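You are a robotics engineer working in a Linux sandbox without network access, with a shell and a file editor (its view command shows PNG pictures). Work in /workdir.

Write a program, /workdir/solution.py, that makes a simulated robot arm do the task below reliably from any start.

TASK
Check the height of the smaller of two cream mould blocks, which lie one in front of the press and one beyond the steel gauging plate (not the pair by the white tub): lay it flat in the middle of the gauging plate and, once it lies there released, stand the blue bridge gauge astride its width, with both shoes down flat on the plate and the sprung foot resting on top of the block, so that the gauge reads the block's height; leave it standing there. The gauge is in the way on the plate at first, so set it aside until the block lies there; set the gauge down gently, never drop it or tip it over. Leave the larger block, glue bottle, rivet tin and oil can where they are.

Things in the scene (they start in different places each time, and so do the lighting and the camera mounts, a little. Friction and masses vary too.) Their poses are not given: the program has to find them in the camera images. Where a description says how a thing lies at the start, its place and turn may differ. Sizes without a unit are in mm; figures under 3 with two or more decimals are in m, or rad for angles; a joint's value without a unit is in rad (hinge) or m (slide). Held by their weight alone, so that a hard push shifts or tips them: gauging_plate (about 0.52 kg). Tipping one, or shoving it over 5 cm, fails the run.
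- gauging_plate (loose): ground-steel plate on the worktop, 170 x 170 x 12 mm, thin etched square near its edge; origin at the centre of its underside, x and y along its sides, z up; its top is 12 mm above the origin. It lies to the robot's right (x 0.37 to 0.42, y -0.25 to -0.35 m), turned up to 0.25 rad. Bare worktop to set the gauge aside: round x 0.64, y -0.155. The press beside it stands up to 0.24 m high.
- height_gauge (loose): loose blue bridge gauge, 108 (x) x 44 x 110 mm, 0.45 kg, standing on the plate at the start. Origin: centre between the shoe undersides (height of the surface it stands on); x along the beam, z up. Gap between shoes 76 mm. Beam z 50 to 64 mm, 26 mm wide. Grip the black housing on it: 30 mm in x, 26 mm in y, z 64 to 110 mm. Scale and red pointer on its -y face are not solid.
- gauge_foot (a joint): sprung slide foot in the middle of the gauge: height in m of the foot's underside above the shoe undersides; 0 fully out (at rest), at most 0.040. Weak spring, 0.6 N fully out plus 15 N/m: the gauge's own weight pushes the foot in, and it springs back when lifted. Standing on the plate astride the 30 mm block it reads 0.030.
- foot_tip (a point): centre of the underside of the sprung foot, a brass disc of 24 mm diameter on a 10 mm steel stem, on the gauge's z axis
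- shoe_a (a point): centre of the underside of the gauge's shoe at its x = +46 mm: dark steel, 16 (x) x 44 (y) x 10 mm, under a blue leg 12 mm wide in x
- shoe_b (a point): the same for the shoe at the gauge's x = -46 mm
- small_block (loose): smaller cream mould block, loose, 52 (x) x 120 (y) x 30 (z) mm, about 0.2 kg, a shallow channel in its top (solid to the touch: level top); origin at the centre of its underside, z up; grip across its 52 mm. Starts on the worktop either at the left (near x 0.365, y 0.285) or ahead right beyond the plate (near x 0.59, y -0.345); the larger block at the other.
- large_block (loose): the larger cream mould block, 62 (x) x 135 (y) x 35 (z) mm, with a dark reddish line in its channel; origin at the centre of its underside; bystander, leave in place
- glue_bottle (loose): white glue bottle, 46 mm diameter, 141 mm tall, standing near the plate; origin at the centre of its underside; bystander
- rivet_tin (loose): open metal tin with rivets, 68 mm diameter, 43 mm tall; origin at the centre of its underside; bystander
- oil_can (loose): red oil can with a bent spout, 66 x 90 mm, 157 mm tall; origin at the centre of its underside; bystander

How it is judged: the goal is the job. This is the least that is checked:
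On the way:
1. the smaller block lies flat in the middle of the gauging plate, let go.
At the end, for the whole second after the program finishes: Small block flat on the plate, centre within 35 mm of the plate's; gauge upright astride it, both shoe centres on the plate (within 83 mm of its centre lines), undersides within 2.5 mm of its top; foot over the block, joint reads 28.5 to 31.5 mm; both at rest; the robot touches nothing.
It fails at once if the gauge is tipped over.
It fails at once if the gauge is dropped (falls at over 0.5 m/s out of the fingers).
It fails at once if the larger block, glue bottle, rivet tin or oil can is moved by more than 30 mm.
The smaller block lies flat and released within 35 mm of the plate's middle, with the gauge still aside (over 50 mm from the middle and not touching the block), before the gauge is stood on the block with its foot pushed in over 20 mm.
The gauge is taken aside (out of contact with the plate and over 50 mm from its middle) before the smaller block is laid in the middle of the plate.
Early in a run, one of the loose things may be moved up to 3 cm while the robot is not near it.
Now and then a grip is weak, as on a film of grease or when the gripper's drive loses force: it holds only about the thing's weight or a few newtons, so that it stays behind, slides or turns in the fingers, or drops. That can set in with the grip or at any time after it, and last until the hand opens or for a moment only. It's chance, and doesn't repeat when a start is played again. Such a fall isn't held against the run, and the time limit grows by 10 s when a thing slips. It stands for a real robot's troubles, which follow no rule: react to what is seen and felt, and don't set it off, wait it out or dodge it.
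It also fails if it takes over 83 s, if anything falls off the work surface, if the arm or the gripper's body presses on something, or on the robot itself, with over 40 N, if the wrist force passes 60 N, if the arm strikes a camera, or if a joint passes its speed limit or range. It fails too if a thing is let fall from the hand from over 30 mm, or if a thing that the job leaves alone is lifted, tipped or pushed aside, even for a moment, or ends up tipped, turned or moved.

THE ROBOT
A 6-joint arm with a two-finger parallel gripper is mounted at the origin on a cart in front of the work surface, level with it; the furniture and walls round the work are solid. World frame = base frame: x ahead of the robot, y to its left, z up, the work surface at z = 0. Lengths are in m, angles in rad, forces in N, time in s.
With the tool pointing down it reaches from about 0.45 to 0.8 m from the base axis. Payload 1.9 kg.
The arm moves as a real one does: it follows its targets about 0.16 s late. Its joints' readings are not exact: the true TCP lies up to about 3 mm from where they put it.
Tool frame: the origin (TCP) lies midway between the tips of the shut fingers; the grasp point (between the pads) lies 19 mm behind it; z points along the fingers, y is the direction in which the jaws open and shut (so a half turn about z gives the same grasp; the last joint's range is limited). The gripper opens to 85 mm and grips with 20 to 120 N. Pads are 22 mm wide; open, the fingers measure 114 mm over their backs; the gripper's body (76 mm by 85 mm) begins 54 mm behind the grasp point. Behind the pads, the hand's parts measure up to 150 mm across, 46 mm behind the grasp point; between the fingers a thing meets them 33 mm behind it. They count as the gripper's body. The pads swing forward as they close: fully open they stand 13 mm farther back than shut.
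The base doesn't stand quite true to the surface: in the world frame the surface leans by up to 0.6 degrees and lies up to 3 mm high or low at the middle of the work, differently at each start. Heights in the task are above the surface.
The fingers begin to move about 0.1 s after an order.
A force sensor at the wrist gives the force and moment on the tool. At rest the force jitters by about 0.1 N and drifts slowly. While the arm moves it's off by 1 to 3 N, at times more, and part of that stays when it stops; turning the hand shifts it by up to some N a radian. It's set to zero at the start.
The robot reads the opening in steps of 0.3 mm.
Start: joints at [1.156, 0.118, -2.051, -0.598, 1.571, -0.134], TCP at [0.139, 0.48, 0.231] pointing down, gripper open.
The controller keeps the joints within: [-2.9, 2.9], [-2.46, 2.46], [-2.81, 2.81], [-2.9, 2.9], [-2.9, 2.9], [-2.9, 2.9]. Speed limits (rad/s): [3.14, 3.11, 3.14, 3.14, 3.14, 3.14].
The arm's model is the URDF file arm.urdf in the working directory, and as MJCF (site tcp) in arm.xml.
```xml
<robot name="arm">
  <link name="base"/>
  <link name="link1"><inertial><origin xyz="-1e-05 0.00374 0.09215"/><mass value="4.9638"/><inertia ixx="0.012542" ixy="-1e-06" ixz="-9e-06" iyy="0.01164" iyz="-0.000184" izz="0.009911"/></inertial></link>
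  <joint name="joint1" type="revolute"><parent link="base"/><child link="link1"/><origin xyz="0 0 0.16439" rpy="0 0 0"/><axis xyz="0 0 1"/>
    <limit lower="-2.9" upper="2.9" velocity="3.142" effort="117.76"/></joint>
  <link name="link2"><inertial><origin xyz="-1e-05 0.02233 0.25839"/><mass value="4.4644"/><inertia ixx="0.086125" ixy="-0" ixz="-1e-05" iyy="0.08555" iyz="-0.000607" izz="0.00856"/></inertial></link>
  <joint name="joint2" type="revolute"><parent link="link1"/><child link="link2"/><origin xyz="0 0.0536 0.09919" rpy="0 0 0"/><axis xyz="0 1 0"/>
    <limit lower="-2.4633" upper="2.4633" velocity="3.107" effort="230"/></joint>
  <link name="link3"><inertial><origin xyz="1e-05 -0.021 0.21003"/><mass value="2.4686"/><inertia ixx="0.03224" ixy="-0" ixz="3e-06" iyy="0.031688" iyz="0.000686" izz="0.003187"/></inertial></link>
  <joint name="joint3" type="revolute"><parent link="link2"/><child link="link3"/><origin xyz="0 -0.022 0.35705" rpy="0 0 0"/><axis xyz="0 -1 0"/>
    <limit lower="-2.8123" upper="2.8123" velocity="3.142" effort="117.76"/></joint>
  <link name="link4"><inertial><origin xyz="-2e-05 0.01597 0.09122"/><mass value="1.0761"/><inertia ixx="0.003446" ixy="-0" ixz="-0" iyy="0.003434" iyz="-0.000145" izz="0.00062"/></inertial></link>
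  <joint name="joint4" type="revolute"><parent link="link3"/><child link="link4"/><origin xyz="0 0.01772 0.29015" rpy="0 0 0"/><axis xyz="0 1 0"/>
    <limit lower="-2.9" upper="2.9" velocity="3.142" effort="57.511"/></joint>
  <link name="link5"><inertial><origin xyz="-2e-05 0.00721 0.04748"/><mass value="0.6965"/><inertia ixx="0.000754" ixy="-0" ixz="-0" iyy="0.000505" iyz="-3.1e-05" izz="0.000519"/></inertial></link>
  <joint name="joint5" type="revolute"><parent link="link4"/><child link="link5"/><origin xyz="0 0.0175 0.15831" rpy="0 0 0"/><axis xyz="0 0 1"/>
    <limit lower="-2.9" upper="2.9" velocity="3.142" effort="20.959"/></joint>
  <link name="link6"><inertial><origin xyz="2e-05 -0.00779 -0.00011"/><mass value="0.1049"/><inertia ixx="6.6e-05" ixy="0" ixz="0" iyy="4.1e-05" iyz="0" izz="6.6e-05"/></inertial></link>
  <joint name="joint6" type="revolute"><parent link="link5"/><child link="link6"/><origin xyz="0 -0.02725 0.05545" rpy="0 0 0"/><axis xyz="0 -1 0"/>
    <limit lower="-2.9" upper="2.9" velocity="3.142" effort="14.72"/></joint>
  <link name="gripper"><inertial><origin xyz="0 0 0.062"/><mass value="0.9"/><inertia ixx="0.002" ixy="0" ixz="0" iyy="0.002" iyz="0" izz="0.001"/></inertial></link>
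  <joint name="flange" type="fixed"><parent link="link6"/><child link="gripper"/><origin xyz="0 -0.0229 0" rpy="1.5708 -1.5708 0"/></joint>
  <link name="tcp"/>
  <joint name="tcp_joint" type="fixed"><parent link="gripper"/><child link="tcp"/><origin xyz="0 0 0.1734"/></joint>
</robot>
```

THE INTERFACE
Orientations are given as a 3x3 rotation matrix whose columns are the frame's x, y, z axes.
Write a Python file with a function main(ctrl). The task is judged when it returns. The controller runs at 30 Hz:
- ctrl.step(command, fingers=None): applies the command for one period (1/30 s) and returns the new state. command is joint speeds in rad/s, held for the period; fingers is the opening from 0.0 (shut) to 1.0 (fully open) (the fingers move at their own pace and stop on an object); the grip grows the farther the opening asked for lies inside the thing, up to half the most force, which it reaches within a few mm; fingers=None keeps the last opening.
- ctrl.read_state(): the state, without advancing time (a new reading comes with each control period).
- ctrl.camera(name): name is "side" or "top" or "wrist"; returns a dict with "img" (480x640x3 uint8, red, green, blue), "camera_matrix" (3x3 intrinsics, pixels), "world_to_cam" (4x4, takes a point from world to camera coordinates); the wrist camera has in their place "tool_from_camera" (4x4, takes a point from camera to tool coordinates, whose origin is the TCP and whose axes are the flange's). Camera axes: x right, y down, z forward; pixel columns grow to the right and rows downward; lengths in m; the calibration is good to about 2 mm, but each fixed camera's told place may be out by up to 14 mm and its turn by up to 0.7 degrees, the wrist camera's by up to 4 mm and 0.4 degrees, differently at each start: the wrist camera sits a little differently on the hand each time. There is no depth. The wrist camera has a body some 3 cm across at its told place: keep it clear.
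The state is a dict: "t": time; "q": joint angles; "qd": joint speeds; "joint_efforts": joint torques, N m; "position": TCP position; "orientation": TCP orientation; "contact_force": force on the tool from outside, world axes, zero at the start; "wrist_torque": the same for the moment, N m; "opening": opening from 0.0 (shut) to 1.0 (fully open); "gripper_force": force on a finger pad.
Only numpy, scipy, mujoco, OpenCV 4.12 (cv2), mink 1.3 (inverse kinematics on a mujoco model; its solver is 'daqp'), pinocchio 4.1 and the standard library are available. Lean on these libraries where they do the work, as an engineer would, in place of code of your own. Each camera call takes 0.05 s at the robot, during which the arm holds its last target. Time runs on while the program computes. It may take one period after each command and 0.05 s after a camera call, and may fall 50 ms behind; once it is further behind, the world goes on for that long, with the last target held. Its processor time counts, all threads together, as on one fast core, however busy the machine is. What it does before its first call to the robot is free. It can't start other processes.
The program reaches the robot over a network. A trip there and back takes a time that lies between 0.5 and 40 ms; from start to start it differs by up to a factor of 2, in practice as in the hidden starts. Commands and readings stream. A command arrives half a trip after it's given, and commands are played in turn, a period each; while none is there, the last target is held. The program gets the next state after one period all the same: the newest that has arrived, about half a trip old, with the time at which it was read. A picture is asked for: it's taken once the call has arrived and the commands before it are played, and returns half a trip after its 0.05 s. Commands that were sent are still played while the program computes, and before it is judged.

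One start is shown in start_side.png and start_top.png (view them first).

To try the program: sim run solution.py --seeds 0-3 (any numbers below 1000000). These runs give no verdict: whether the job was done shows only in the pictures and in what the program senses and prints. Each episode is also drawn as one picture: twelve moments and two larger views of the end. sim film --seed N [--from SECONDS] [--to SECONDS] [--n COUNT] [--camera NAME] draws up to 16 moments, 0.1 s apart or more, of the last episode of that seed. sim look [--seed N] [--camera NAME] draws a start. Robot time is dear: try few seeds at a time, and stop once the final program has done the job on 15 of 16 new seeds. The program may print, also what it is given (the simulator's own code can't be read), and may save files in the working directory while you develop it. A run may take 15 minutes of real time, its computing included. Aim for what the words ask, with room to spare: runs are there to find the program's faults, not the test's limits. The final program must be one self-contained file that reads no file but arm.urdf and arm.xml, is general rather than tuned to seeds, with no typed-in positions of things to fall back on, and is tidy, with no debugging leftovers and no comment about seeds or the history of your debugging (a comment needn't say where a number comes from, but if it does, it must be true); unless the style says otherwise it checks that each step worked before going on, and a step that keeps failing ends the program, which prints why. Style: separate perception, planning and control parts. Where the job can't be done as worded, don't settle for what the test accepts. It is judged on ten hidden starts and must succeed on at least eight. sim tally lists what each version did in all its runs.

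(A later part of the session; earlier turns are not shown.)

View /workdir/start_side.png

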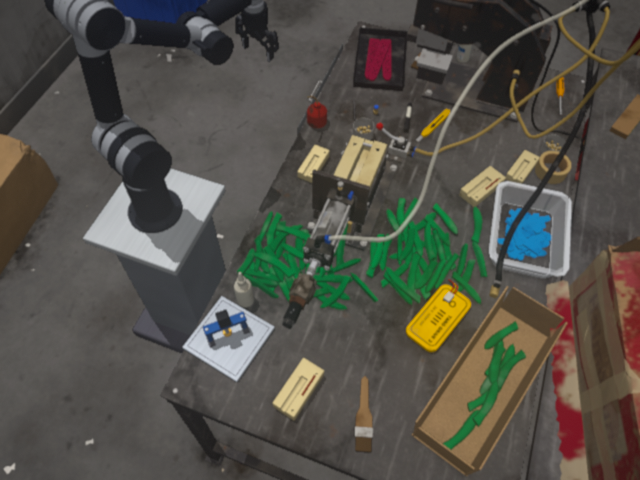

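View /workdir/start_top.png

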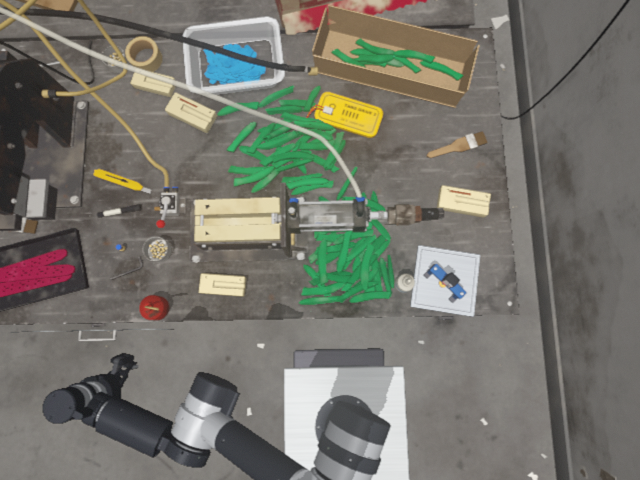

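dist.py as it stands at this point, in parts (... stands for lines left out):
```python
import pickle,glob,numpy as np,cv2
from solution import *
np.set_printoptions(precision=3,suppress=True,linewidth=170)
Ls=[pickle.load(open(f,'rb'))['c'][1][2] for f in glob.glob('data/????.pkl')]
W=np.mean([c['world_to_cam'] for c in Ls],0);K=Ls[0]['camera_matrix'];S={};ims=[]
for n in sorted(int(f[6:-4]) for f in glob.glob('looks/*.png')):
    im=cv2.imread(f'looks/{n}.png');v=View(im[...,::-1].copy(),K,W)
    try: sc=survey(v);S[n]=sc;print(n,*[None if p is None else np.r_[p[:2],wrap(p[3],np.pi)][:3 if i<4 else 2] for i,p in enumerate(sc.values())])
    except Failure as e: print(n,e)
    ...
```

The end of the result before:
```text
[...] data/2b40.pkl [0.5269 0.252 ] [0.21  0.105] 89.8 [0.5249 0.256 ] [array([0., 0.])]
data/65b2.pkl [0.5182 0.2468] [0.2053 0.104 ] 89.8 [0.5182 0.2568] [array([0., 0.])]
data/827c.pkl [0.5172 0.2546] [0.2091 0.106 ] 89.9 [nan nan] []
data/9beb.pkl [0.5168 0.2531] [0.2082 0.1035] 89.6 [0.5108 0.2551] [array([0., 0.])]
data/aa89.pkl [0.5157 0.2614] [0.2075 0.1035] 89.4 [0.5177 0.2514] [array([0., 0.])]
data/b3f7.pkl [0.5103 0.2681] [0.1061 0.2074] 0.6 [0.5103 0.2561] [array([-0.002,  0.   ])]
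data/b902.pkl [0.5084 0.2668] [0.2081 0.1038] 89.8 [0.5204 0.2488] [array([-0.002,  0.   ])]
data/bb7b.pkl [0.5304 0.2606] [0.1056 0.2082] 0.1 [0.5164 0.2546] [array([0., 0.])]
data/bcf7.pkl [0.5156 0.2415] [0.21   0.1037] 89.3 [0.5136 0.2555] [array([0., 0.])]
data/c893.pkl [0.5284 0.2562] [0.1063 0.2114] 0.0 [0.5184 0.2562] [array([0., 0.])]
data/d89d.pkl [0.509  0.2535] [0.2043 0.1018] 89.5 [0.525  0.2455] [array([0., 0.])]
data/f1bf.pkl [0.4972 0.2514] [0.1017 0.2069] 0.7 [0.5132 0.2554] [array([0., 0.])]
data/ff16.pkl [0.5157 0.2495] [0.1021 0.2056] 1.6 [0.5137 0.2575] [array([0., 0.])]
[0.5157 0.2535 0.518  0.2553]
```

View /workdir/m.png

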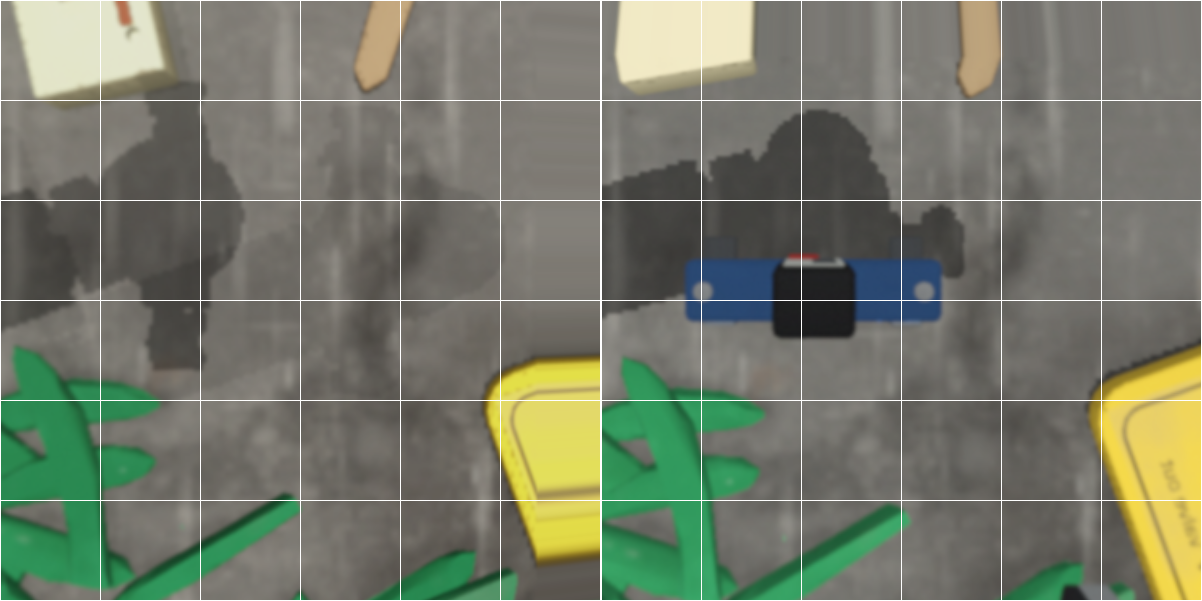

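```bash
cd /workdir; cp solution.py v6.py; python - <<'E'
from ed import sub
sub(
'BARE_WORKTOP = (0.655, -0.16)                   # where the gauge is set aside\n','''BARE_WORKTOP = ((0.655, -0.16), (0.70, -0.135), (0.71, -0.11))  # where the gauge may be set aside

# Boxes (low corner, high corner) round the press, which is bolted to the bench.
PRESS = {"base": ((0.435, 0.085, 0.0), (0.625, 0.420, 0.012)),
         "frame": ((0.474, 0.130, 0.0), (0.590, 0.385, 0.180)),
         "end plate": ((0.440, 0.122, 0.0), (0.615, 0.140, 0.220)),
         "cylinder": ((0.488, -0.065, 0.115), (0.572, 0.125, 0.197)),
         "fittings": ((0.510, -0.062, 0.190), (0.572, 0.125, 0.240)),
         "rod nut": ((0.497, -0.200, 0.122), (0.561, -0.065, 0.186)),
         "rod tip": ((0.512, -0.258, 0.136), (0.548, -0.200, 0.172))}
ROD = ("rod nut", "rod tip")
MOULD_TOP = (0.529, 0.264, 0.150)  # middle of the cream mould in the press
''',
'''    grips: tuple = ()   # (hand yaw relative to the thing, width, TCP height), best first
''','''    grips: tuple = ()
''',
'''@dataclass(frozen=True)
class Thing''','''@dataclass(frozen=True)
class Grip:
    hand: tuple   # pose of the hand in the thing's frame
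    width: float
    cost: float   # how much less it is liked than the best grip


@dataclass(frozen=True)
class Thing''',
'    grips=((QUARTER, 0.030, 0.073), (0.0, 0.026, 0.073)))','''    grips=tuple(Grip((0, 0, 0.073, turn + flip), width, cost) for flip in (0, np.pi)
                for turn, width, cost in ((QUARTER, 0.030, 0.0), (0.0, 0.026, 0.15))))''',
'    grips=((QUARTER, 0.052, 0.004), (QUARTER, 0.052, 0.011)))','''    grips=tuple(Grip((0, along, height, turn), 0.052, 200 * along ** 2 + 15 * height)
                for along in (0.0, -0.02, 0.02, -0.04, 0.04)
                for height in (0.004, 0.011) for turn in (QUARTER, -QUARTER)))''',
'def bounding_box','''def compose(frame, local):
    """The world pose of a pose given in `frame`."""
    return np.r_[frame[:3] + rot_z(frame[3]) @ local[:3], frame[3] + local[3]]


def relative(frame, pose):
    """A world pose as seen from `frame`."""
    return np.r_[(pose[:3] - frame[:3]) @ rot_z(frame[3]), pose[3] - frame[3]]


def bounding_box''',
'''    def tint(self''','''    def shift(self, offset):
        """Correct the camera's place by a level offset."""
        self.projection[:, 3] -= self.projection[:, :2] @ offset

    def covered_by(self, solids):
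        """Mask of the pixels that show the given solids, each a set of corners."""
        mask = np.zeros(self.rgb.shape[:2], np.uint8)
        for solid in solids:
            if (solid @ self.projection[2, :3] + self.projection[2, 3]).min() > 0.05:
                cv2.fillConvexPoly(mask, cv2.convexHull(self.pixels(solid).astype(np.int32)), 1)
        return mask

    def tint(self''',
('    candidates = []\n','        candidates += patches'),'''    rod = cv2.dilate(view.covered_by(corners(PRESS[part], np.zeros(4)) for part in ROD), np.ones((5, 5)))
    beside_rod = cv2.dilate(rod, np.ones((5, 5)))
    candidates = []
    for mask in view.masks(thing.colour):
        patches = [patch[beside_rod[patch[:, 1], patch[:, 0]] == 0] for patch in outlines(mask & ~rod)[:30]]
        patches = [patch for patch in patches if len(patch) >= 12
                   and apart(view.on_plane(patch.mean(0), z)[0], near) < radius + length / 2][:4]
''',
'0.002, 105, 62','0.002, 62 + int(radius / 0.002), 62','def find_plate(view, near):','def find_plate(view, near, radius):',
('    mask = cv2.morphologyEx(view.masks(colour)[0]','    _, _, stats'),'''    mask = cv2.morphologyEx(view.masks(colour)[0], cv2.MORPH_CLOSE, disc) & ~view.covered_by(hidden)
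''',
'< 0.28 and 70 < area','< 0.33 and 70 < area',
'def survey(view):','''def register(view):
    """Take most of the overhead camera's error out, by where it shows the press."""
    mask = ((view.tint("cream") > 18) & (view.rgb[..., 1] > 140)).astype(np.uint8)
    for outline in outlines(cv2.morphologyEx(mask, cv2.MORPH_CLOSE, np.ones((5, 5)))):
        centre, sides, _ = cv2.minAreaRect(view.on_plane(outline, MOULD_TOP[2]).astype(np.float32))
        if apart(centre, MOULD_TOP) < 0.05 and np.allclose(sorted(sides), (0.109, 0.218), atol=0.012):
            view.shift(np.subtract(MOULD_TOP[:2], centre))
            break
    return view


def find_oil_can(view):
    return find_round(view, "red", BLOCK_AREAS[0], 0.04)


def survey(view):''',
'np.r_[PLATE_AREA, 0.0])','np.r_[PLATE_AREA, 0.0], 0.15)',
'np.r_[area, 0.0], 0.14','np.r_[area, 0.0], 0.22',
'for box in PRESS]','for box in PRESS.values()]',
'    scene["oil can"] = find_round(view, "red", BLOCK_AREAS[0], 0.04)','    scene["oil can"] = find_oil_can(view)',
('MAX_OPENING = 0.085','def trajectory'),'''MAX_OPENING = 0.085
TRAVEL_HEIGHT = 0.225         # TCP height that clears everything loose and the press's rod
CARRY_LIFTS = (0.07, 0.055)   # heights at which a carried thing clears the blocks
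USUAL_YAW = -QUARTER          # keeps the wrist camera on the side away from the press and the bottle
ENOUGH_ROOM = 0.025
SHOULDER_HEIGHT, WRIST_OFFSET, WRIST_BACK, WRIST_UP = 0.2636, 0.0668, 0.2138, 0.2236
LOOSE_SIZES = {"plate": PLATE_SIZE, **{thing.name: thing.size for thing in (GAUGE, SMALL_BLOCK, LARGE_BLOCK)}}
ROUND_SIZES = {"bottle": (0.026, 0.141), "oil can": (0.06, 0.157)}  # radius, height
HAND_BOXES = (((-0.012, -0.046, 0.006), (0.012, 0.046, 0.054)),   # fingers
              ((-0.020, -0.067, 0.054), (0.020, 0.067, 0.122)),   # knuckles
              ((-0.030, -0.043, 0.073), (0.030, 0.043, 0.140)),   # palm
              ((0.052, -0.020, 0.125), (0.088, 0.020, 0.161)))    # camera
BEFORE_PRESS = ((0.375, 0.17), (0.375, 0.09), (0.41, -0.02))


def heading(place):
    """The first joint's angle with the hand over a place."""
    return np.arctan2(place[1], place[0]) - np.arcsin(WRIST_OFFSET / np.hypot(place[0], place[1]))


def unwound(hand):
    """The same hand pose with the yaw that turns the last joint least."""
    return np.r_[hand[:3], heading(hand) + wrap(hand[3] - heading(hand))]


def beyond_rod(place):
    return place[0] > MOULD_TOP[0]


class Kinematics:
    def __init__(self):
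        self.configuration = mink.Configuration(mujoco.MjModel.from_xml_path("arm.xml"))
        self.task = mink.FrameTask("tcp", "site", position_cost=1.0, orientation_cost=0.3)

    def joints(self, pose, nearby):
        """Joint angles for a hand pose, from the joint angles of a pose close by."""
        self.configuration.update(nearby)
        rotation = mink.SO3.from_matrix(rot_z(pose[3]) * (1, -1, -1))
        self.task.set_target(mink.SE3.from_rotation_and_translation(rotation, pose[:3]))
        for _ in range(2):
            step = mink.solve_ik(self.configuration, [self.task], 1.0, "daqp", damping=1e-6)
            self.configuration.integrate_inplace(step, 1.0)
        return self.configuration.q


class Clearance:
    """Distances between simple shapes of the robot, the press and the loose things."""

    def __init__(self):
        spec = mujoco.MjSpec()
        bodies = {name: spec.worldbody.add_body(name=name, mocap=True)
                  for name in (*PRESS, *LOOSE_SIZES, *ROUND_SIZES, "hand", "column", "wrist")}

        def box(name, low, high):
            bodies[name].add_geom(type=mujoco.mjtGeom.mjGEOM_BOX,
                                  pos=np.add(low, high) / 2, size=np.subtract(high, low) / 2)

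        def cylinder(name, start, end, radius):
            bodies[name].add_geom(type=mujoco.mjtGeom.mjGEOM_CYLINDER, fromto=(*start, *end), size=(radius, 0, 0))

        for name, (low, high) in PRESS.items():
            if name in ROD:
                x, _, z = np.add(low, high) / 2
                cylinder(name, (x, low[1], z), (x, high[1], z), high[0] - x)
            else:
                box(name, low, high)
        for name, size in {**LOOSE_SIZES, GAUGE.name: (*GAUGE.size[:2], 0.064)}.items():
            box(name, *bounding_box(size))
        box(GAUGE.name, *GAUGE.covers[0])
        for name, (radius, height) in ROUND_SIZES.items():
            cylinder(name, (0, 0, 0), (0, 0, height), radius)
        # The column is the space the hand sweeps on its way straight down.
        for name, stretch in (("hand", 0.0), ("column", TRAVEL_HEIGHT)):
            cylinder(name, (0, 0, 0.075), (0, 0, 0.26 + stretch), 0.039)
            for low, high in HAND_BOXES:
                box(name, low, np.add(high, (0, 0, stretch)))
        cylinder("wrist", (0, 0, WRIST_UP), (-WRIST_BACK, 0, WRIST_UP), 0.036)
        cylinder("wrist", (-WRIST_BACK, 0.04, WRIST_UP), (-WRIST_BACK, -0.13, WRIST_UP), 0.042)
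        self.model = spec.compile()
        self.data = mujoco.MjData(self.model)
        self.index = {name: i for i, name in enumerate(bodies)}
        self.geoms = {name: np.flatnonzero(self.model.geom_bodyid == i + 1).tolist()
                      for name, i in self.index.items()}

    def put(self, poses):
        for name, pose in poses.items():
            self.data.mocap_pos[self.index[name]] = pose[:3]
            self.data.mocap_quat[self.index[name]] = np.cos(pose[3] / 2), 0, 0, np.sin(pose[3] / 2)
        mujoco.mj_kinematics(self.model, self.data)

    def gaps(self, movers, obstacles):
        """For each mover (name: pose) and each obstacle, the gap between them, counted up to ENOUGH_ROOM."""
        self.put(movers)
        model, data = self.model, self.data
        extent = (abs(data.geom_xmat).reshape(-1, 3, 3) @ model.geom_aabb[:, 3:, None])[..., 0]
        close = (abs(data.geom_xpos[:, None] - data.geom_xpos) < extent[:, None] + extent + ENOUGH_ROOM).all(2)
        gaps = np.full((len(movers), len(obstacles)), ENOUGH_ROOM)
        for (i, mover), (j, obstacle) in itertools.product(enumerate(movers), enumerate(obstacles)):
            for a, b in itertools.product(self.geoms[mover], self.geoms[obstacle]):
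                if close[a, b]:
                    gap = mujoco.mj_geomDistance(model, data, a, b, ENOUGH_ROOM, None)
                    # The fingertips may come close above the flat plates.
                    gaps[i, j] = min(gaps[i, j], 4 * gap if obstacle in ("plate", "base") and gap > 0 else gap)
        return gaps


def tightness(gaps):
    """A cost that is 0 with enough room and 1 for each touch."""
    return float(np.sum((1 - gaps / ENOUGH_ROOM) ** 2))


@dataclass
class Transfer:
    """How to pick a thing up, carry it and set it down."""
    grip: Grip
    pick: np.ndarray
    place: np.ndarray
    cost: float
    room: float
    way: list = None


class Planner:
    """Chooses the grips, places and ways that leave the most room. `scene` maps names to poses."""

    def __init__(self):
        self.clearance = Clearance()
        self.obstacles = []

    def consider(self, scene, *ignored):
        known = {name: pose for name, pose in scene.items() if pose is not None and name not in ignored}
        self.clearance.put(known)
        self.obstacles = [*PRESS, *known]

    def reach(self, hand):
        """(cost, room) of bringing the hand straight down to a pose."""
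        radius = np.sqrt(hand[0] ** 2 + hand[1] ** 2 - WRIST_OFFSET ** 2)
        fold = np.hypot(radius - WRIST_BACK, hand[2] + WRIST_UP - SHOULDER_HEIGHT)
        if abs(hand[3] - heading(hand)) > 2.8 or not 0.155 < fold < 0.62:
            return np.inf, -np.inf
        gaps = self.clearance.gaps({"column": hand, "wrist": np.r_[hand[:3], heading(hand)]}, self.obstacles)
        return tightness(gaps) + 30 * max(0.18 - fold, 0), gaps.min()

    def awkwardness(self, thing, pose, scene):
        """The cost of the easiest grip on a thing at a pose."""
        self.consider(scene, thing.name)
        return min(grip.cost + self.reach(unwound(compose(pose, grip.hand)))[0] for grip in thing.grips)

    def spots_aside(self, scene):
        """(pose, cost) of the places for the gauge, which should keep well away from the blocks."""
        goals = []
        for rank, spot in enumerate(BARE_WORKTOP):
            pose = np.r_[spot, 0.0, 0.0]
            cost = 0.1 * rank + min(self.awkwardness(SMALL_BLOCK, scene[SMALL_BLOCK.name],
                                                     {**scene, GAUGE.name: pose}), 10)
            self.consider(scene, GAUGE.name)
            for margin in (0.0, 0.025):
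                cost += 2 * tightness(self.clearance.gaps({GAUGE.name: pose - (0, margin, 0, 0)}, self.obstacles))
            goals.append((pose, cost))
        return goals

    def spots_on_plate(self, scene):
        """(pose, cost) of the places for the block: off the very middle only if the hand needs the room."""
        plate = scene["plate"]
        away = plate[:2] - (MOULD_TOP[0], PRESS["rod tip"][1][1])
        goals = []
        for shift, turn in itertools.product((0.0, 0.008, 0.016), (0.0, QUARTER, 0.7, -0.7)):
            pose = plate + (*(shift * away / np.linalg.norm(away)), PLATE_SIZE[2], turn)
            goals.append((pose, 20 * shift + 0.1 * bool(turn) + self.awkwardness(GAUGE, pose, scene)))
        return goals

    @staticmethod
    def spots_astride(scene):
        return [(compose(scene[SMALL_BLOCK.name], (0, along, 0, 0)), 15 * abs(along))
                for along in (0.0, -0.012, 0.012)]

    def transfer(self, thing, scene, goals):
        """The best grip and goal for a thing."""
        self.consider(scene, thing.name)
        best = Transfer(None, None, None, np.inf, 0.0)
        for grip in thing.grips:
            picks = []
            for nudge in (0.0, -0.003, 0.003):  # off centre between the open jaws
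                hand = unwound(compose(compose(scene[thing.name], grip.hand), (0, nudge, 0, 0)))
                cost, room = self.reach(hand)
                picks.append((cost + grip.cost + 50 * abs(nudge), room, hand))
            pick_cost, pick_room, pick = min(picks, key=lambda option: option[0])
            for (goal, goal_cost), flip in itertools.product(goals, (0, np.pi)):
                place = unwound(compose(goal + (0, 0, 0, flip), grip.hand))
                cost = pick_cost + goal_cost + 0.04 * (abs(pick[3] - place[3]) + abs(place[3] - USUAL_YAW))
                if cost < best.cost:
                    place_cost, place_room = self.reach(place)
                    if cost + place_cost < best.cost:
                        best = Transfer(grip, pick, place, cost + place_cost, min(pick_room, place_room))
        if best.grip is None:
            raise Failure(f"the {thing.name} is out of reach")
        return best

    def with_way(self, thing, scene, plan):
        """The plan completed with the roomiest way to carry the thing."""
        self.consider(scene, thing.name)
        load = relative(np.array(plan.grip.hand), np.zeros(4))
        options = []
        for way in carry_ways(plan):
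            steps = np.diff([plan.pick, *way, plan.place], axis=0)
            options.append((np.linalg.norm(steps * (1, 1, 1.5, 0.1), axis=1).sum(), way))
        best = (np.inf, None, None)
        for length, way in sorted(options, key=lambda option: option[0]):
            gaps = np.array(ENOUGH_ROOM)
            for hand in trajectory(way, CARRY_SPEED, 0.5)[::2]:
                movers = {"hand": hand, "wrist": np.r_[hand[:3], heading(hand)], thing.name: compose(hand, load)}
                gaps = np.minimum(gaps, self.clearance.gaps(movers, self.obstacles))
                if length + 2 * tightness(gaps) >= best[0] or abs(hand[3] - heading(hand)) > 2.85:
                    break
            else:
                best = (length + 2 * tightness(gaps), gaps.min(), way)
        if best[2] is None:
            raise Failure(f"there is no way to carry the {thing.name}")
        return replace(plan, room=min(plan.room, best[1]), way=best[2])


def level_way(start, vias, end, height, turning=None):
    """Waypoints at one height. The hand turns on leg number `turning`, or else all along."""
    points = np.array([start[:2], *vias, end[:2]])
    legs = np.linalg.norm(np.diff(points, axis=0), axis=1) + 1e-6
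    progress = np.r_[0, np.cumsum(legs)] / legs.sum() if turning is None else np.arange(len(points)) > turning
    return [np.r_[xy, height, start[3] + (end[3] - start[3]) * share] for xy, share in zip(points, progress)]


def high_way(start, end, height=TRAVEL_HEIGHT):
    """Waypoints over the loose things and the rod, in front of the taller parts of the press."""
    def to_plate(pose):
        return [(0.50, -0.25)] if beyond_rod(pose) and pose[1] > -0.25 \\
            else [via for via in BEFORE_PRESS if via[1] < pose[1]]

    out, back = to_plate(start), to_plate(end)
    vias = [via for via in out if via not in back] + [via for via in back[::-1] if via not in out]
    return level_way(start, vias, end, height)


def carry_ways(plan):
    """Ways from above the pick to above the place. They keep low where they can, in case the thing slips."""
    start, end = plan.pick, plan.place
    for lift in CARRY_LIFTS:
        low = max(plan.grip.hand[2] + lift, start[2] + 0.02)
        yield level_way(start, [], end, low)
        for lane, swing, turning in itertools.product((-0.32, -0.35, -0.38), (0.0, 0.04), (None, 1)):
            vias = [(pose[0] + swing * (1 if beyond_rod(pose) else -1), min(pose[1], lane)) for pose in (start, end)]
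            yield level_way(start, vias, end, low, turning)
        for aside in ((0.0, 0.0), (-0.03, -0.03), (-0.04, -0.07)):
            descent = end + (*aside, 0, 0)
            yield [at_height(start, low), *high_way(start, descent), at_height(descent, low), at_height(end, low)]


def viewpoint(place, yaw, height):
    """Hand pose from which the wrist camera looks steeply down on a place."""
    hand = compose(np.r_[place[:2], height, yaw], (-0.04, 0, 0, 0))
    hand[:2] *= max(1.0, 0.38 / np.hypot(*hand[:2]))
    hand[3] = np.clip(yaw, heading(hand) - 2.8, heading(hand) + 2.8)
    return hand


''',
'''    def __init__(self, ctrl, planner):
        self.ctrl, self.planner = ctrl, planner
''','''    def __init__(self, ctrl):
        self.ctrl, self.kinematics = ctrl, Kinematics()
''','self.planner.joints(','self.kinematics.joints(',
'Arm(ctrl, self.planner)','Arm(ctrl)',
'survey(self.arm.look_from("top"))','survey(register(self.arm.look_from("top")))',
'route(arm.pose, end, height)','high_way(arm.pose, end, height)',
('        plate = self.scene["plate"]\n        offset','        return PLATE_SIZE[2] if'),'''        offset = relative(self.scene["plate"], place)
''',
'plate = find_plate(view, self.scene["plate"])','plate = find_plate(view, self.scene["plate"], 0.06)',
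'0.30), self.scene["plate"])','0.30), self.scene["plate"], 0.1)',
('    def plan(self, thing, goals)','def main'),'''    def plan(self, thing, spots):
        """Plan a transfer from a look at the thing with the hand already turned to grip it."""
        goals = spots(self.scene)
        plan = self.planner.transfer(thing, self.scene, goals)
        for _ in range(2):
            expected = self.scene[thing.name]
            self.locate(thing, plan.pick[3])
            plan = self.planner.transfer(thing, self.scene, goals)
            if apart(self.scene[thing.name], expected) < 0.05:
                break
        plan = self.planner.with_way(thing, self.scene, plan)
        if plan.room < -0.012:
            raise Failure(f"there is no room to handle the {thing.name}")
        return plan

    def holding(self, plan):
        return self.arm.opening > plan.grip.width - 0.006

    def grip_is_firm(self):
        return self.arm.state["gripper_force"] > FIRM_GRIP

    def shifted(self, look):
        return look.likeness(self.arm.look()) < 0.7

    def pick(self, thing, plan):
        """Grip a thing and lift it a little; returns its weight and how it looks in the hand."""
        arm = self.arm
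        top = self.scene[thing.name][2] + thing.size[2]
        arm.hold(1 / RATE, (plan.grip.width + 2 * thing.play) / MAX_OPENING)
        way = [at_height(plan.pick, arm.pose[2]), at_height(plan.pick, top + 0.012)]
        if plan.room < 0.015:
            arm.move([way.pop(0)], CARRY_SPEED)
        arm.move(way, CARRY_SPEED if plan.room > 0.005 else WARY_SPEED)
        if arm.lower_until(5.0, plan.pick[2], WARY_SPEED):
            if arm.pose[2] > top - 0.015:
                raise Setback(f"the fingers did not get down beside the {thing.name}")
            arm.back_off(0.004)
        rest = arm.hold(0.1)
        arm.set_fingers(0.0)
        look = HeldLook(arm.look(), thing, self.scene[thing.name])
        if abs(arm.opening - plan.grip.width) > 0.004 or not self.grip_is_firm():
            raise Setback(f"the fingers got no firm grip on the {thing.name}")
        gripped_at = arm.pose[2]
        arm.move([at_height(arm.pose, gripped_at + 0.010)], WARY_SPEED, ramp=0.25)
        weight = (rest - arm.hold(0.3))[2]
        if weight < 0.5 * thing.weight or self.shifted(look) or not self.grip_is_firm():
            if self.holding(plan):
                arm.lower_until(max(weight, 0) + 2.0, gripped_at)
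            raise Setback(f"the {thing.name} slipped as it was lifted")
        return weight, look

    def carry(self, thing, plan):
        def check_grip():
            if not self.holding(plan):
                raise Setback(f"the {thing.name} slipped out of the fingers")
            if not self.grip_is_firm() and apart(self.arm.pose, plan.pick) < min(0.06, apart(self.arm.pose, plan.place)):
                raise Setback(f"the grip on the {thing.name} went weak")

        self.arm.move(plan.way, CARRY_SPEED, watch=check_grip)
        self.arm.hold(0.15)
        check_grip()

    def set_down(self, thing, plan, weight, look):
        """Lower until the weight is off the hand; by touch all the way if the thing has moved in it."""
        arm = self.arm
        shifted = self.shifted(look)
        if not shifted or not self.grip_is_firm():
            arm.move([at_height(plan.place, plan.place[2] + 0.011)], APPROACH_SPEED)
        if not self.holding(plan):
            raise Setback(f"the {thing.name} slipped out of the fingers")
        if not arm.lower_until(weight + 2.0, plan.place[2] - 0.014):
            raise Setback(f"the {thing.name} was not felt to land")
        arm.hold(0.15)

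    def take_back(self, plan, weight, trail):
        """Return the held thing along the way it came, and stand it where it was."""
        above = [pose for pose in trail[::-2] if pose[2] > plan.pick[2] + 0.02 or apart(pose, plan.pick) > 0.01]
        self.arm.move([*above, at_height(plan.pick, plan.pick[2] + 0.02)], APPROACH_SPEED, ramp=0.2)
        if self.holding(plan):
            self.arm.lower_until(weight + 2.0, plan.pick[2])

    def let_go(self, thing, plan):
        """Open, note where that leaves the thing, and draw back upwards."""
        arm = self.arm
        hand = np.r_[arm.state["position"], arm.pose[3]]
        left_at = compose(hand, relative(np.array(plan.grip.hand), np.zeros(4)))
        self.scene[thing.name] = at_height(left_at, self.support(left_at))
        arm.set_fingers(plan.grip.width + 2 * thing.play)
        arm.move([at_height(arm.pose, TRAVEL_HEIGHT)], CARRY_SPEED)
        arm.hold(0.3, 1.0)

    def transfer(self, thing, plan):
        arm, weight = self.arm, None
        try:
            weight, look = self.pick(thing, plan)
            arm.trail.clear()
            self.carry(thing, plan)
            self.set_down(thing, plan, weight, look)
        except Setback as setback:
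            print(f"At {arm.state['t']:.1f} s {setback}.")
            landed = apart(arm.pose, plan.place) < 0.01 and arm.pose[2] < plan.place[2] + 0.011
            if weight is not None and self.holding(plan) and not landed:
                self.take_back(plan, weight, arm.trail_so_far())
        self.let_go(thing, plan)

    def bring(self, thing, spots, arrived):
        """Move a thing to one of `spots(scene)`, trying again until `arrived(view)` holds."""
        for _ in range(ATTEMPTS):
            self.transfer(thing, self.plan(thing, spots))
            if arrived(self.locate(thing, self.arm.pose[3])):
                return
        raise Failure(f"the {thing.name} could not be brought to its place in {ATTEMPTS} tries")

    def set_gauge_aside(self):
        def aside(_):
            gauge = self.scene[GAUGE.name]
            return gauge[2] < 0.005 and min(apart(gauge, spot) for spot in BARE_WORKTOP) < 0.03

        view = self.view_of(self.scene["plate"] + (0.04, 0, 0, 0), USUAL_YAW)
        self.measure_plate(view)
        for block in (SMALL_BLOCK, LARGE_BLOCK):
            if self.scene[block.name] is not None and self.scene[block.name][1] < 0:
                self.measure(block, view, 0.06)
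        self.bring(GAUGE, self.planner.spots_aside, aside)

    def lay_block(self):
        def centred(view):
            block = self.scene[SMALL_BLOCK.name]
            return apart(block, self.measure_plate(view)) < 0.023 and block[2] < PLATE_SIZE[2] + 0.005

        oil_can = find_oil_can(register(self.arm.look_from("top")))
        if oil_can is not None:
            self.scene["oil can"] = oil_can
        self.measure_plate(self.view_of(self.scene["plate"], USUAL_YAW))
        self.bring(SMALL_BLOCK, self.planner.spots_on_plate, centred)

    def stand_gauge(self):
        def astride(view):
            self.measure(SPANNED_BLOCK, view, 0.05)
            if apart(self.scene[SMALL_BLOCK.name], self.measure_plate(view)) > 0.03:
                raise Failure("the block has been knocked off the middle of the plate")
            offset = relative(self.scene[SMALL_BLOCK.name], self.scene[GAUGE.name])
            return np.all(abs(offset[:3]) < (0.011, 0.025, 0.005)) and abs(wrap(offset[3], np.pi)) < 0.25

        self.bring(GAUGE, self.planner.spots_astride, astride)


''',
'        job.find_work()\n','',
'GOOD_MATCH = 0.62\n','GOOD_MATCH = 0.62\nFIRM_GRIP = 30.0\n',
'''np.arctan2(x_axis[1], x_axis[0])]
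''','''np.arctan2(x_axis[1], x_axis[0])]
        self.trail = []
''',
'''self.target + change, pose
''','''self.target + change, pose
        self.trail.append(pose)

    def trail_so_far(self):
        """The targets up to the one that the lagging hand has got to."""
        misses = [np.linalg.norm(pose[:3] - self.state["position"]) for pose in self.trail[:-1]]
        return self.trail[:np.argmin(misses)] if misses else []
''')
E
cat > plan_test.py <<'E'
import pickle,glob,numpy as np,cv2,time
from solution import *
np.set_printoptions(precision=3,suppress=True,linewidth=200)
Ls=[pickle.load(open(f,'rb'))['c'][1][2] for f in sorted(glob.glob('data/????.pkl'))[:15]]
W=np.mean([c['world_to_cam'] for c in Ls],0);K=Ls[0]['camera_matrix'];P=Planner()
for n in sorted(int(f[6:-4]) for f in glob.glob('looks/*.png')):
    v=View(cv2.imread(f'looks/{n}.png')[...,::-1].copy(),K,W);p0=v.projection.copy()
    print(n,end=' ')
    try:
        sc=survey(register(v));print('UNREG'*int((p0==v.projection).all()),*['NO '+k for k in sc if sc[k] is None],sc['plate'][:2],sc['small block'][:2],end=' ')
        for th,sp in((GAUGE,P.spots_aside),(SMALL_BLOCK,P.spots_on_plate),(GAUGE,P.spots_astride)):
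            t=time.process_time();a=P.transfer(th,sc,sp(sc));b=P.with_way(th,sc,a);t=time.process_time()-t
            sc[th.name]=compose(b.place,relative(np.array(b.grip.hand),np.zeros(4)))
            print(f"| room {a.room*1e3:3.0f} {b.room*1e3:3.0f} w{b.grip.width*1e3:.0f} a{b.grip.hand[1]*1e3:3.0f} yaw {b.pick[3]:4.1f} {b.place[3]:4.1f} z{max(w[2] for w in b.way):.2f} d{apart(sc[th.name],sc['plate'] if sp!=P.spots_aside else BARE_WORKTOP[0])*1e3:2.0f} {t:.2f}s",end=' ')
    except Failure as e: print(e,end='')
    print()
E
python plan_test.py
```

```text
7  [ 0.395 -0.324] [ 0.751 -0.32 ] | room  25  25 w30 a  0 yaw -1.8 -1.6 z0.13 d 0 0.02s | room  24  24 w52 a-20 yaw -1.0 -1.1 z0.07 d 0 0.03s | room  25  25 w30 a  0 yaw -1.6 -1.1 z0.14 d 0 0.02s 
10  [ 0.465 -0.348] [0.338 0.424] | room  15  15 w30 a  0 yaw -1.1 -1.6 z0.14 d51 0.03s | room  25  13 w52 a  0 yaw -1.8 -1.7 z0.06 d 0 0.12s | room  15  15 w30 a  0 yaw -1.6 -1.7 z0.14 d 0 0.02s 
11  [ 0.477 -0.304] [0.35  0.274] | room  11  11 w30 a  0 yaw -0.1 -1.6 z0.14 d51 0.04s | room  19  12 w52 a  0 yaw -2.1 -1.7 z0.23 d 0 0.12s | room  15  15 w30 a  0 yaw -1.6 -1.7 z0.14 d 0 0.02s 
100  [ 0.377 -0.27 ] [ 0.543 -0.371] | room  25  25 w30 a  0 yaw -0.8 -1.6 z0.13 d 0 0.03s | room  25  25 w52 a  0 yaw -1.0 -1.6 z0.06 d 0 0.03s | room  25  25 w30 a  0 yaw -1.6 -1.6 z0.14 d 0 0.02s 
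101  [ 0.375 -0.296] [0.357 0.363] | room  15  15 w30 a  0 yaw -2.2 -1.6 z0.14 d51 0.03s | room  25  17 w52 a  0 yaw -2.0 -1.6 z0.23 d 0 0.13s | room  15  15 w30 a  0 yaw -1.6 -1.6 z0.14 d 0 0.02s 
102  [ 0.411 -0.342] [ 0.661 -0.269] | room  15  15 w30 a  0 yaw -0.5 -1.6 z0.14 d51 0.04s | room  15  15 w52 a 20 yaw -2.2 -1.6 z0.07 d 0 0.03s | room  15  15 w30 a  0 yaw -1.6 -1.6 z0.14 d 0 0.03s 
103  [ 0.389 -0.33 ] [ 0.625 -0.259] | room  15  15 w30 a  0 yaw -3.0 -1.6 z0.14 d74 0.04s | room  13  13 w52 a-20 yaw -2.1 -1.7 z0.07 d 0 0.04s | room  15  15 w30 a  0 yaw -1.6 -1.7 z0.14 d 0 0.02s 
104  [ 0.387 -0.374] [ 0.578 -0.336] | room  25  25 w30 a  0 yaw -0.2 -1.6 z0.13 d 0 0.02s | room  25  25 w52 a  0 yaw -1.0 -1.6 z0.06 d 0 0.03s | room  25  25 w30 a  0 yaw -1.6 -1.6 z0.14 d 0 0.03s 
105  [ 0.419 -0.328] [ 0.598 -0.327] | room  25  25 w30 a  0 yaw -1.1 -1.6 z0.13 d 0 0.02s | room  22  22 w52 a  0 yaw -1.0 -1.8 z0.06 d 0 0.03s | room  25  25 w30 a  0 yaw -1.6 -1.8 z0.14 d 0 0.02s 
106  [ 0.361 -0.342] [0.358 0.259] | room  25  25 w30 a  0 yaw -2.0 -1.6 z0.14 d 0 0.03s | room  25  21 w52 a  0 yaw -1.5 -1.6 z0.23 d 0 0.10s | room  25  25 w30 a  0 yaw -1.6 -1.6 z0.14 d 0 0.02s 
107  [ 0.395 -0.342] [ 0.613 -0.248] | room  15  15 w30 a  0 yaw -2.1 -1.6 z0.13 d74 0.02s | room   2   2 w52 a-40 yaw -1.9 -1.4 z0.07 d 0 0.04s | room  15  15 w30 a  0 yaw -1.6 -1.4 z0.14 d 0 0.03s 
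108  [ 0.377 -0.366] [ 0.547 -0.414] | room  25  25 w30 a  0 yaw -0.1 -1.6 z0.13 d 0 0.03s | room  25  25 w52 a  0 yaw -1.5 -1.7 z0.06 d 0 0.03s | room  25  25 w30 a  0 yaw -1.6 -1.7 z0.14 d 0 0.02s 
109  [ 0.409 -0.37 ] [0.325 0.347] | room  25  25 w30 a  0 yaw -0.9 -1.6 z0.14 d 0 0.03s | room  25  21 w52 a  0 yaw -1.5 -1.6 z0.23 d 0 0.11s | room  25  25 w30 a  0 yaw -1.6 -1.6 z0.14 d 0 0.02s 
110  [ 0.391 -0.264] [ 0.576 -0.255] | room  15  15 w30 a  0 yaw -1.8 -1.6 z0.13 d51 0.02s | room   7   7 w52 a 40 yaw -1.6 -1.6 z0.06 d 0 0.03s | room  15  15 w30 a  0 yaw -1.6 -1.6 z0.14 d 0 0.02s 
111  [ 0.421 -0.382] [0.352 0.315] | room  25  25 w30 a  0 yaw -1.4 -1.6 z0.14 d 0 0.03s | room  25  13 w52 a 20 yaw -1.9 -1.5 z0.23 d 0 0.12s | room  25  25 w30 a  0 yaw -1.6 -1.5 z0.14 d 0 0.02s 
112  [ 0.397 -0.352] [0.348 0.277] | room  25  25 w30 a  0 yaw -0.9 -1.6 z0.14 d 0 0.03s | room  25  20 w52 a  0 yaw -1.9 -1.6 z0.23 d 0 0.10s | room  25  25 w30 a  0 yaw -1.6 -1.6 z0.14 d 0 0.02s 
113  [ 0.431 -0.336] [0.371 0.245] | room  25  25 w30 a  0 yaw -1.5 -1.6 z0.14 d 0 0.02s | room  25  21 w52 a  0 yaw -1.5 -1.5 z0.23 d 0 0.09s | room  25  25 w30 a  0 yaw -1.6 -1.5 z0.14 d 0 0.02s 
114  [ 0.393 -0.302] [ 0.578 -0.309] | room  25  25 w30 a  0 yaw -1.0 -1.6 z0.13 d 0 0.03s | room  25  25 w52 a 40 yaw -2.2 -1.4 z0.06 d 0 0.03s | room  25  25 w30 a  0 yaw -1.6 -1.4 z0.14 d 0 0.02s 
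115  [ 0.427 -0.338] [ 0.628 -0.264] | room  15  15 w30 a  0 yaw -0.9 -1.6 z0.13 d74 0.02s | room  17  17 w52 a-20 yaw -1.4 -1.4 z0.07 d 0 0.03s | room  15  15 w30 a  0 yaw -1.6 -1.4 z0.14 d 0 0.03s 
116  [ 0.379 -0.356] [ 0.565 -0.368] | room  25  25 w30 a  0 yaw -1.1 -1.6 z0.13 d 0 0.03s | room  25  25 w52 a-20 yaw -1.7 -1.5 z0.06 d 0 0.03s | room  25  25 w30 a  0 yaw -1.6 -1.5 z0.14 d 0 0.02s 
117  [ 0.465 -0.274] [0.369 0.431] | room  11  11 w30 a  0 yaw -2.9 -1.6 z0.14 d 0 0.03s | room  18  17 w52 a  0 yaw -1.2 -2.5 z0.23 d 8 0.16s | room  18  18 w30 a  0 yaw -1.6 -2.5 z0.14 d 8 0.03s 
118  [ 0.481 -0.284] [ 0.638 -0.263] | room  10  10 w26 a  0 yaw  1.3  0.0 z0.13 d51 0.03s | room  16  16 w52 a 20 yaw -1.6 -1.8 z0.07 d16 0.04s | room  15  15 w30 a  0 yaw -1.6 -1.8 z0.14 d16 0.02s 
119  [ 0.407 -0.328] [0.346 0.383] | room  25  25 w30 a  0 yaw -0.4 -1.6 z0.14 d 0 0.03s | room  23  -2 w52 a  0 yaw -1.8 -1.3 z0.23 d 0 0.11s | room  25  25 w30 a  0 yaw -1.6 -1.3 z0.14 d 0 0.02s 
120  [ 0.405 -0.346] [ 0.611 -0.288] | room  25  25 w30 a  0 yaw -1.2 -1.6 z0.13 d 0 0.02s | room  19  19 w52 a 20 yaw -1.6 -1.5 z0.06 d 0 0.03s | room  25  25 w30 a  0 yaw -1.6 -1.5 z0.14 d 0 0.02s 
121  [ 0.459 -0.344] [0.352 0.398] | room  25  25 w30 a  0 yaw -1.4 -1.6 z0.14 d 0 0.03s | room  25  17 w52 a  0 yaw -1.7 -1.5 z0.06 d 0 0.07s | room  25  25 w30 a  0 yaw -1.6 -1.5 z0.14 d 0 0.02s 
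122  [ 0.477 -0.314] [0.37  0.281] | room  20  20 w30 a  0 yaw -0.9 -1.6 z0.14 d 0 0.02s | room  25  21 w52 a  0 yaw -1.4 -1.7 z0.23 d 0 0.11s | room  25  25 w30 a  0 yaw -1.6 -1.7 z0.14 d 0 0.02s 
123  [ 0.439 -0.304] [0.357 0.417] | room  25  24 w30 a  0 yaw -2.1 -1.6 z0.14 d 0 0.03s | room  25  11 w52 a  0 yaw -0.9 -1.7 z0.23 d 0 0.12s | room  25  25 w30 a  0 yaw -1.6 -1.7 z0.14 d 0 0.02s 
124  [ 0.391 -0.302] [0.356 0.387] | room  25  25 w30 a  0 yaw -1.6 -1.6 z0.14 d 0 0.03s | room  25   1 w52 a 20 yaw -2.1 -2.1 z0.23 d 0 0.13s | room  25  24 w30 a  0 yaw -1.6 -2.1 z0.14 d 0 0.02s 
125  [ 0.405 -0.316] [ 0.626 -0.252] | room  15  15 w30 a  0 yaw -0.2 -1.6 z0.13 d74 0.03s | room  13  13 w52 a-20 yaw -2.3 -1.6 z0.07 d 0 0.04s | room  15  15 w30 a  0 yaw -1.6 -1.6 z0.14 d 0 0.02s 
126  [ 0.401 -0.382] [ 0.578 -0.327] | room  25  25 w30 a  0 yaw -0.1 -1.6 z0.13 d 0 0.03s | room  25  25 w52 a 20 yaw -2.2 -1.6 z0.06 d 0 0.03s | room  25  25 w30 a  0 yaw -1.6 -1.6 z0.14 d 0 0.02s 
127  [ 0.425 -0.354] [ 0.649 -0.258] | room  15  15 w30 a  0 yaw -1.8 -1.6 z0.13 d74 0.03s | room  13  13 w52 a  0 yaw -2.1 -1.7 z0.07 d 0 0.03s | room  15  15 w30 a  0 yaw -1.6 -1.7 z0.14 d 0 0.03s 
128  [ 0.501 -0.366] [0.358 0.232] | room  15  15 w30 a  0 yaw -1.1 -1.6 z0.14 d74 0.03s | room  25  16 w52 a  0 yaw -1.9 -1.8 z0.23 d 0 0.09s | room  15  15 w30 a  0 yaw -1.6 -1.8 z0.14 d 0 0.02s 
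129  [ 0.387 -0.31 ] [0.367 0.371] | room  25  25 w30 a  0 yaw -2.2 -1.6 z0.14 d 0 0.03s | room  25  13 w52 a-20 yaw -1.0 -1.4 z0.23 d 0 0.11s | room  25  25 w30 a  0 yaw -1.6 -1.4 z0.14 d 0 0.02s 
130  [ 0.397 -0.358] [ 0.568 -0.371] | room  25  25 w30 a  0 yaw -1.6 -1.6 z0.13 d 0 0.02s | room  25  25 w52 a-20 yaw -1.8 -1.5 z0.06 d 0 0.03s | room  25  25 w30 a  0 yaw -1.6 -1.5 z0.14 d 0 0.02s 
131  [ 0.369 -0.358] [ 0.6   -0.311] | room  25  25 w30 a  0 yaw -2.4 -1.6 z0.13 d 0 0.03s | room  13  13 w52 a 20 yaw -2.2 -1.5 z0.06 d 0 0.03s | room  25  25 w30 a  0 yaw -1.6 -1.5 z0.14 d 0 0.03s 
132  [ 0.439 -0.302] [0.37 0.22] | room  25  24 w30 a  0 yaw -2.4 -1.6 z0.14 d 0 0.03s | room  25  21 w52 a  0 yaw -1.4 -1.6 z0.23 d 0 0.09s | room  25  25 w30 a  0 yaw -1.6 -1.6 z0.14 d 0 0.02s 
133  [ 0.487 -0.302] [0.333 0.344] | room  13  13 w30 a  0 yaw -0.1 -1.6 z0.14 d 0 0.04s | room  19  10 w52 a  0 yaw -1.3 -1.5 z0.23 d 8 0.14s | room  19  19 w30 a  0 yaw -1.6 -1.5 z0.14 d 8 0.02s 
134  [ 0.467 -0.38 ] [0.363 0.299] | room  15  15 w30 a  0 yaw -0.1 -1.6 z0.14 d74 0.03s | room  25  21 w52 a  0 yaw -1.8 -1.4 z0.23 d 0 0.11s | room  15  15 w30 a  0 yaw -1.6 -1.4 z0.14 d 0 0.02s 
135 the small block is not to be seen
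136  [ 0.377 -0.346] [0.353 0.244] | room  25  25 w30 a  0 yaw -1.2 -1.6 z0.14 d 0 0.03s | room  25  21 w52 a  0 yaw -1.3 -1.8 z0.23 d 0 0.09s | room  25  25 w30 a  0 yaw -1.6 -1.8 z0.14 d 0 0.02s 
137  [ 0.395 -0.354] [ 0.596 -0.328] | room  25  25 w30 a  0 yaw -1.2 -1.6 z0.13 d 0 0.02s | room  22  22 w52 a  0 yaw -2.0 -1.5 z0.06 d 0 0.03s | room  25  25 w30 a  0 yaw -1.6 -1.5 z0.14 d 0 0.02s 
138  [ 0.405 -0.358] [ 0.621 -0.318] | room  25  25 w30 a  0 yaw -3.1 -1.6 z0.14 d 0 0.03s | room  20  20 w52 a  0 yaw -1.2 -1.6 z0.06 d 0 0.03s | room  25  25 w30 a  0 yaw -1.6 -1.6 z0.14 d 0 0.02s 
139  [ 0.415 -0.344] [0.368 0.389] | room  25  25 w30 a  0 yaw -0.3 -1.6 z0.14 d 0 0.03s | room  16   1 w52 a 20 yaw  1.0  1.3 z0.23 d 0 0.12s | room  25  25 w30 a  0 yaw -1.6 -1.8 z0.14 d 0 0.02s 
140  [ 0.407 -0.344] [ 0.621 -0.325] | room  25  25 w30 a  0 yaw -2.0 -1.6 z0.13 d 0 0.03s | room  20  20 w52 a  0 yaw -1.3 -1.7 z0.06 d 0 0.03s | room  25  25 w30 a  0 yaw -1.6 -1.7 z0.14 d 0 0.02s 
141  [ 0.471 -0.348] [0.359 0.415] | room  15  15 w30 a  0 yaw -1.1 -1.6 z0.14 d74 0.03s | room  25  20 w52 a-20 yaw -1.1 -1.5 z0.23 d 0 0.12s | room  15  15 w30 a  0 yaw -1.6 -1.5 z0.14 d 0 0.03s 
142  [ 0.359 -0.336] [ 0.579 -0.382] | room  25  25 w30 a  0 yaw -0.8 -1.6 z0.13 d 0 0.03s | room  25  25 w52 a  0 yaw -1.2 -1.4 z0.06 d 0 0.03s | room  25  25 w30 a  0 yaw -1.6 -1.4 z0.14 d 0 0.02s 
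143  [ 0.413 -0.334] [0.374 0.208] | room  25  25 w30 a  0 yaw -1.2 -1.6 z0.14 d 0 0.03s | room  25   8 w52 a  0 yaw -2.3 -1.7 z0.23 d 0 0.10s | room  25  25 w30 a  0 yaw -1.6 -1.7 z0.14 d 0 0.02s 
144  [ 0.393 -0.298] [ 0.63  -0.261] | room  15  15 w30 a  0 yaw -2.6 -1.6 z0.13 d74 0.03s | room  15  15 w52 a-20 yaw  1.8  1.6 z0.08 d 0 0.03s | room  15  15 w30 a  0 yaw -1.6 -1.5 z0.14 d 0 0.02s 
145  [ 0.377 -0.258] [ 0.654 -0.243] | room  14  14 w30 a  0 yaw -0.1 -1.6 z0.13 d74 0.03s | room  13  13 w52 a  0 yaw -1.6 -1.4 z0.07 d 0 0.03s | room  15  15 w30 a  0 yaw -1.6 -1.4 z0.14 d 0 0.02s 
146  NO bottle [ 0.399 -0.292] [0.361 0.352] | room  25  25 w30 a  0 yaw -0.2 -1.6 z0.14 d 0 0.03s | room  25  23 w52 a  0 yaw -1.1 -1.7 z0.06 d 0 0.04s | room  25  25 w30 a  0 yaw -1.6 -1.7 z0.14 d 0 0.02s 
147  [ 0.457 -0.372] [0.354 0.289] | room  25  25 w30 a  0 yaw -1.6 -1.6 z0.14 d 0 0.03s | room  25  25 w52 a  0 yaw -2.1 -1.5 z0.06 d 0 0.05s | room  25  25 w30 a  0 yaw -1.6 -1.5 z0.14 d 0 0.02s 
148  [ 0.373 -0.332] [0.345 0.261] | room  25  25 w30 a  0 yaw -1.7 -1.6 z0.14 d 0 0.02s | room  25  21 w52 a  0 yaw -1.6 -1.8 z0.23 d 0 0.09s | room  25  25 w30 a  0 yaw -1.6 -1.8 z0.14 d 0 0.02s 
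149  [ 0.371 -0.296] [ 0.742 -0.318] | room  25  25 w30 a  0 yaw -2.4 -1.6 z0.13 d 0 0.02s | room  12  12 w52 a  0 yaw -1.5 -1.5 z0.07 d 0 0.03s | room  25  25 w30 a  0 yaw -1.6 -1.5 z0.14 d 0 0.02s 
150  [ 0.407 -0.314] [ 0.592 -0.314] | room  25  25 w30 a  0 yaw -0.1 -1.6 z0.14 d 0 0.04s | room  21  21 w52 a  0 yaw -1.4 -1.4 z0.06 d 0 0.03s | room  25  25 w30 a  0 yaw -1.6 -1.4 z0.14 d 0 0.02s 
151  [ 0.413 -0.33 ] [0.35  0.253] | room  25  25 w30 a  0 yaw -0.9 -1.6 z0.14 d 0 0.03s | room  25  21 w52 a-20 yaw -1.0 -1.5 z0.23 d 0 0.09s | room  25  25 w30 a  0 yaw -1.6 -1.5 z0.14 d 0 0.02s 
152  [ 0.411 -0.348] [ 0.64  -0.235] | room  15  15 w30 a  0 yaw -3.0 -1.6 z0.13 d74 0.03s | room  13  13 w52 a  0 yaw -1.2 -1.6 z0.07 d 0 0.03s | room  15  15 w30 a  0 yaw -1.6 -1.6 z0.14 d 0 0.03s 
153  [ 0.421 -0.31 ] [ 0.588 -0.39 ] | room  25  25 w30 a  0 yaw -1.8 -1.6 z0.13 d 0 0.02s | room  25  25 w52 a  0 yaw -1.2 -1.5 z0.06 d 0 0.03s | room  25  25 w30 a  0 yaw -1.6 -1.5 z0.14 d 0 0.02s 
154  [ 0.367 -0.262] [0.356 0.351] | room  25  25 w30 a  0 yaw -1.1 -1.6 z0.14 d 0 0.03s | room  25  21 w52 a  0 yaw -1.8 -1.6 z0.23 d 0 0.10s | room  25  25 w30 a  0 yaw -1.6 -1.6 z0.14 d 0 0.02s 
155  [ 0.383 -0.336] [0.365 0.378] | room  25  25 w30 a  0 yaw -1.8 -1.6 z0.14 d 0 0.03s | room  25   1 w52 a 40 yaw -2.1 -1.6 z0.23 d 0 0.11s | room  25  25 w30 a  0 yaw -1.6 -1.6 z0.14 d 0 0.02s 
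156  [ 0.427 -0.344] [ 0.63  -0.202] | room  15  15 w30 a  0 yaw -0.7 -1.6 z0.13 d74 0.02s | room   4   4 w52 a  0 yaw -1.7 -1.8 z0.08 d 0 0.04s | room  15  15 w30 a  0 yaw -1.6 -1.8 z0.14 d 0 0.03s 
157  [ 0.395 -0.272] [0.367 0.277] | room  25  25 w30 a  0 yaw -3.0 -1.6 z0.14 d 0 0.03s | room  25  10 w52 a  0 yaw -2.3 -1.7 z0.23 d 0 0.10s | room  25  25 w30 a  0 yaw -1.6 -1.7 z0.14 d 0 0.02s 
158  [ 0.373 -0.322] [ 0.535 -0.358] | room  25  25 w30 a  0 yaw -0.5 -1.6 z0.13 d 0 0.03s | room  25  25 w52 a  0 yaw -1.2 -1.5 z0.06 d 0 0.03s | room  25  25 w30 a  0 yaw -1.6 -1.5 z0.14 d 0 0.02s 
159  [ 0.413 -0.348] [0.358 0.291] | room  25  25 w30 a  0 yaw -0.3 -1.6 z0.14 d 0 0.03s | room  25  20 w52 a  0 yaw -1.2 -1.7 z0.23 d 0 0.10s | room  25  25 w30 a  0 yaw -1.6 -1.7 z0.14 d 0 0.02s
```

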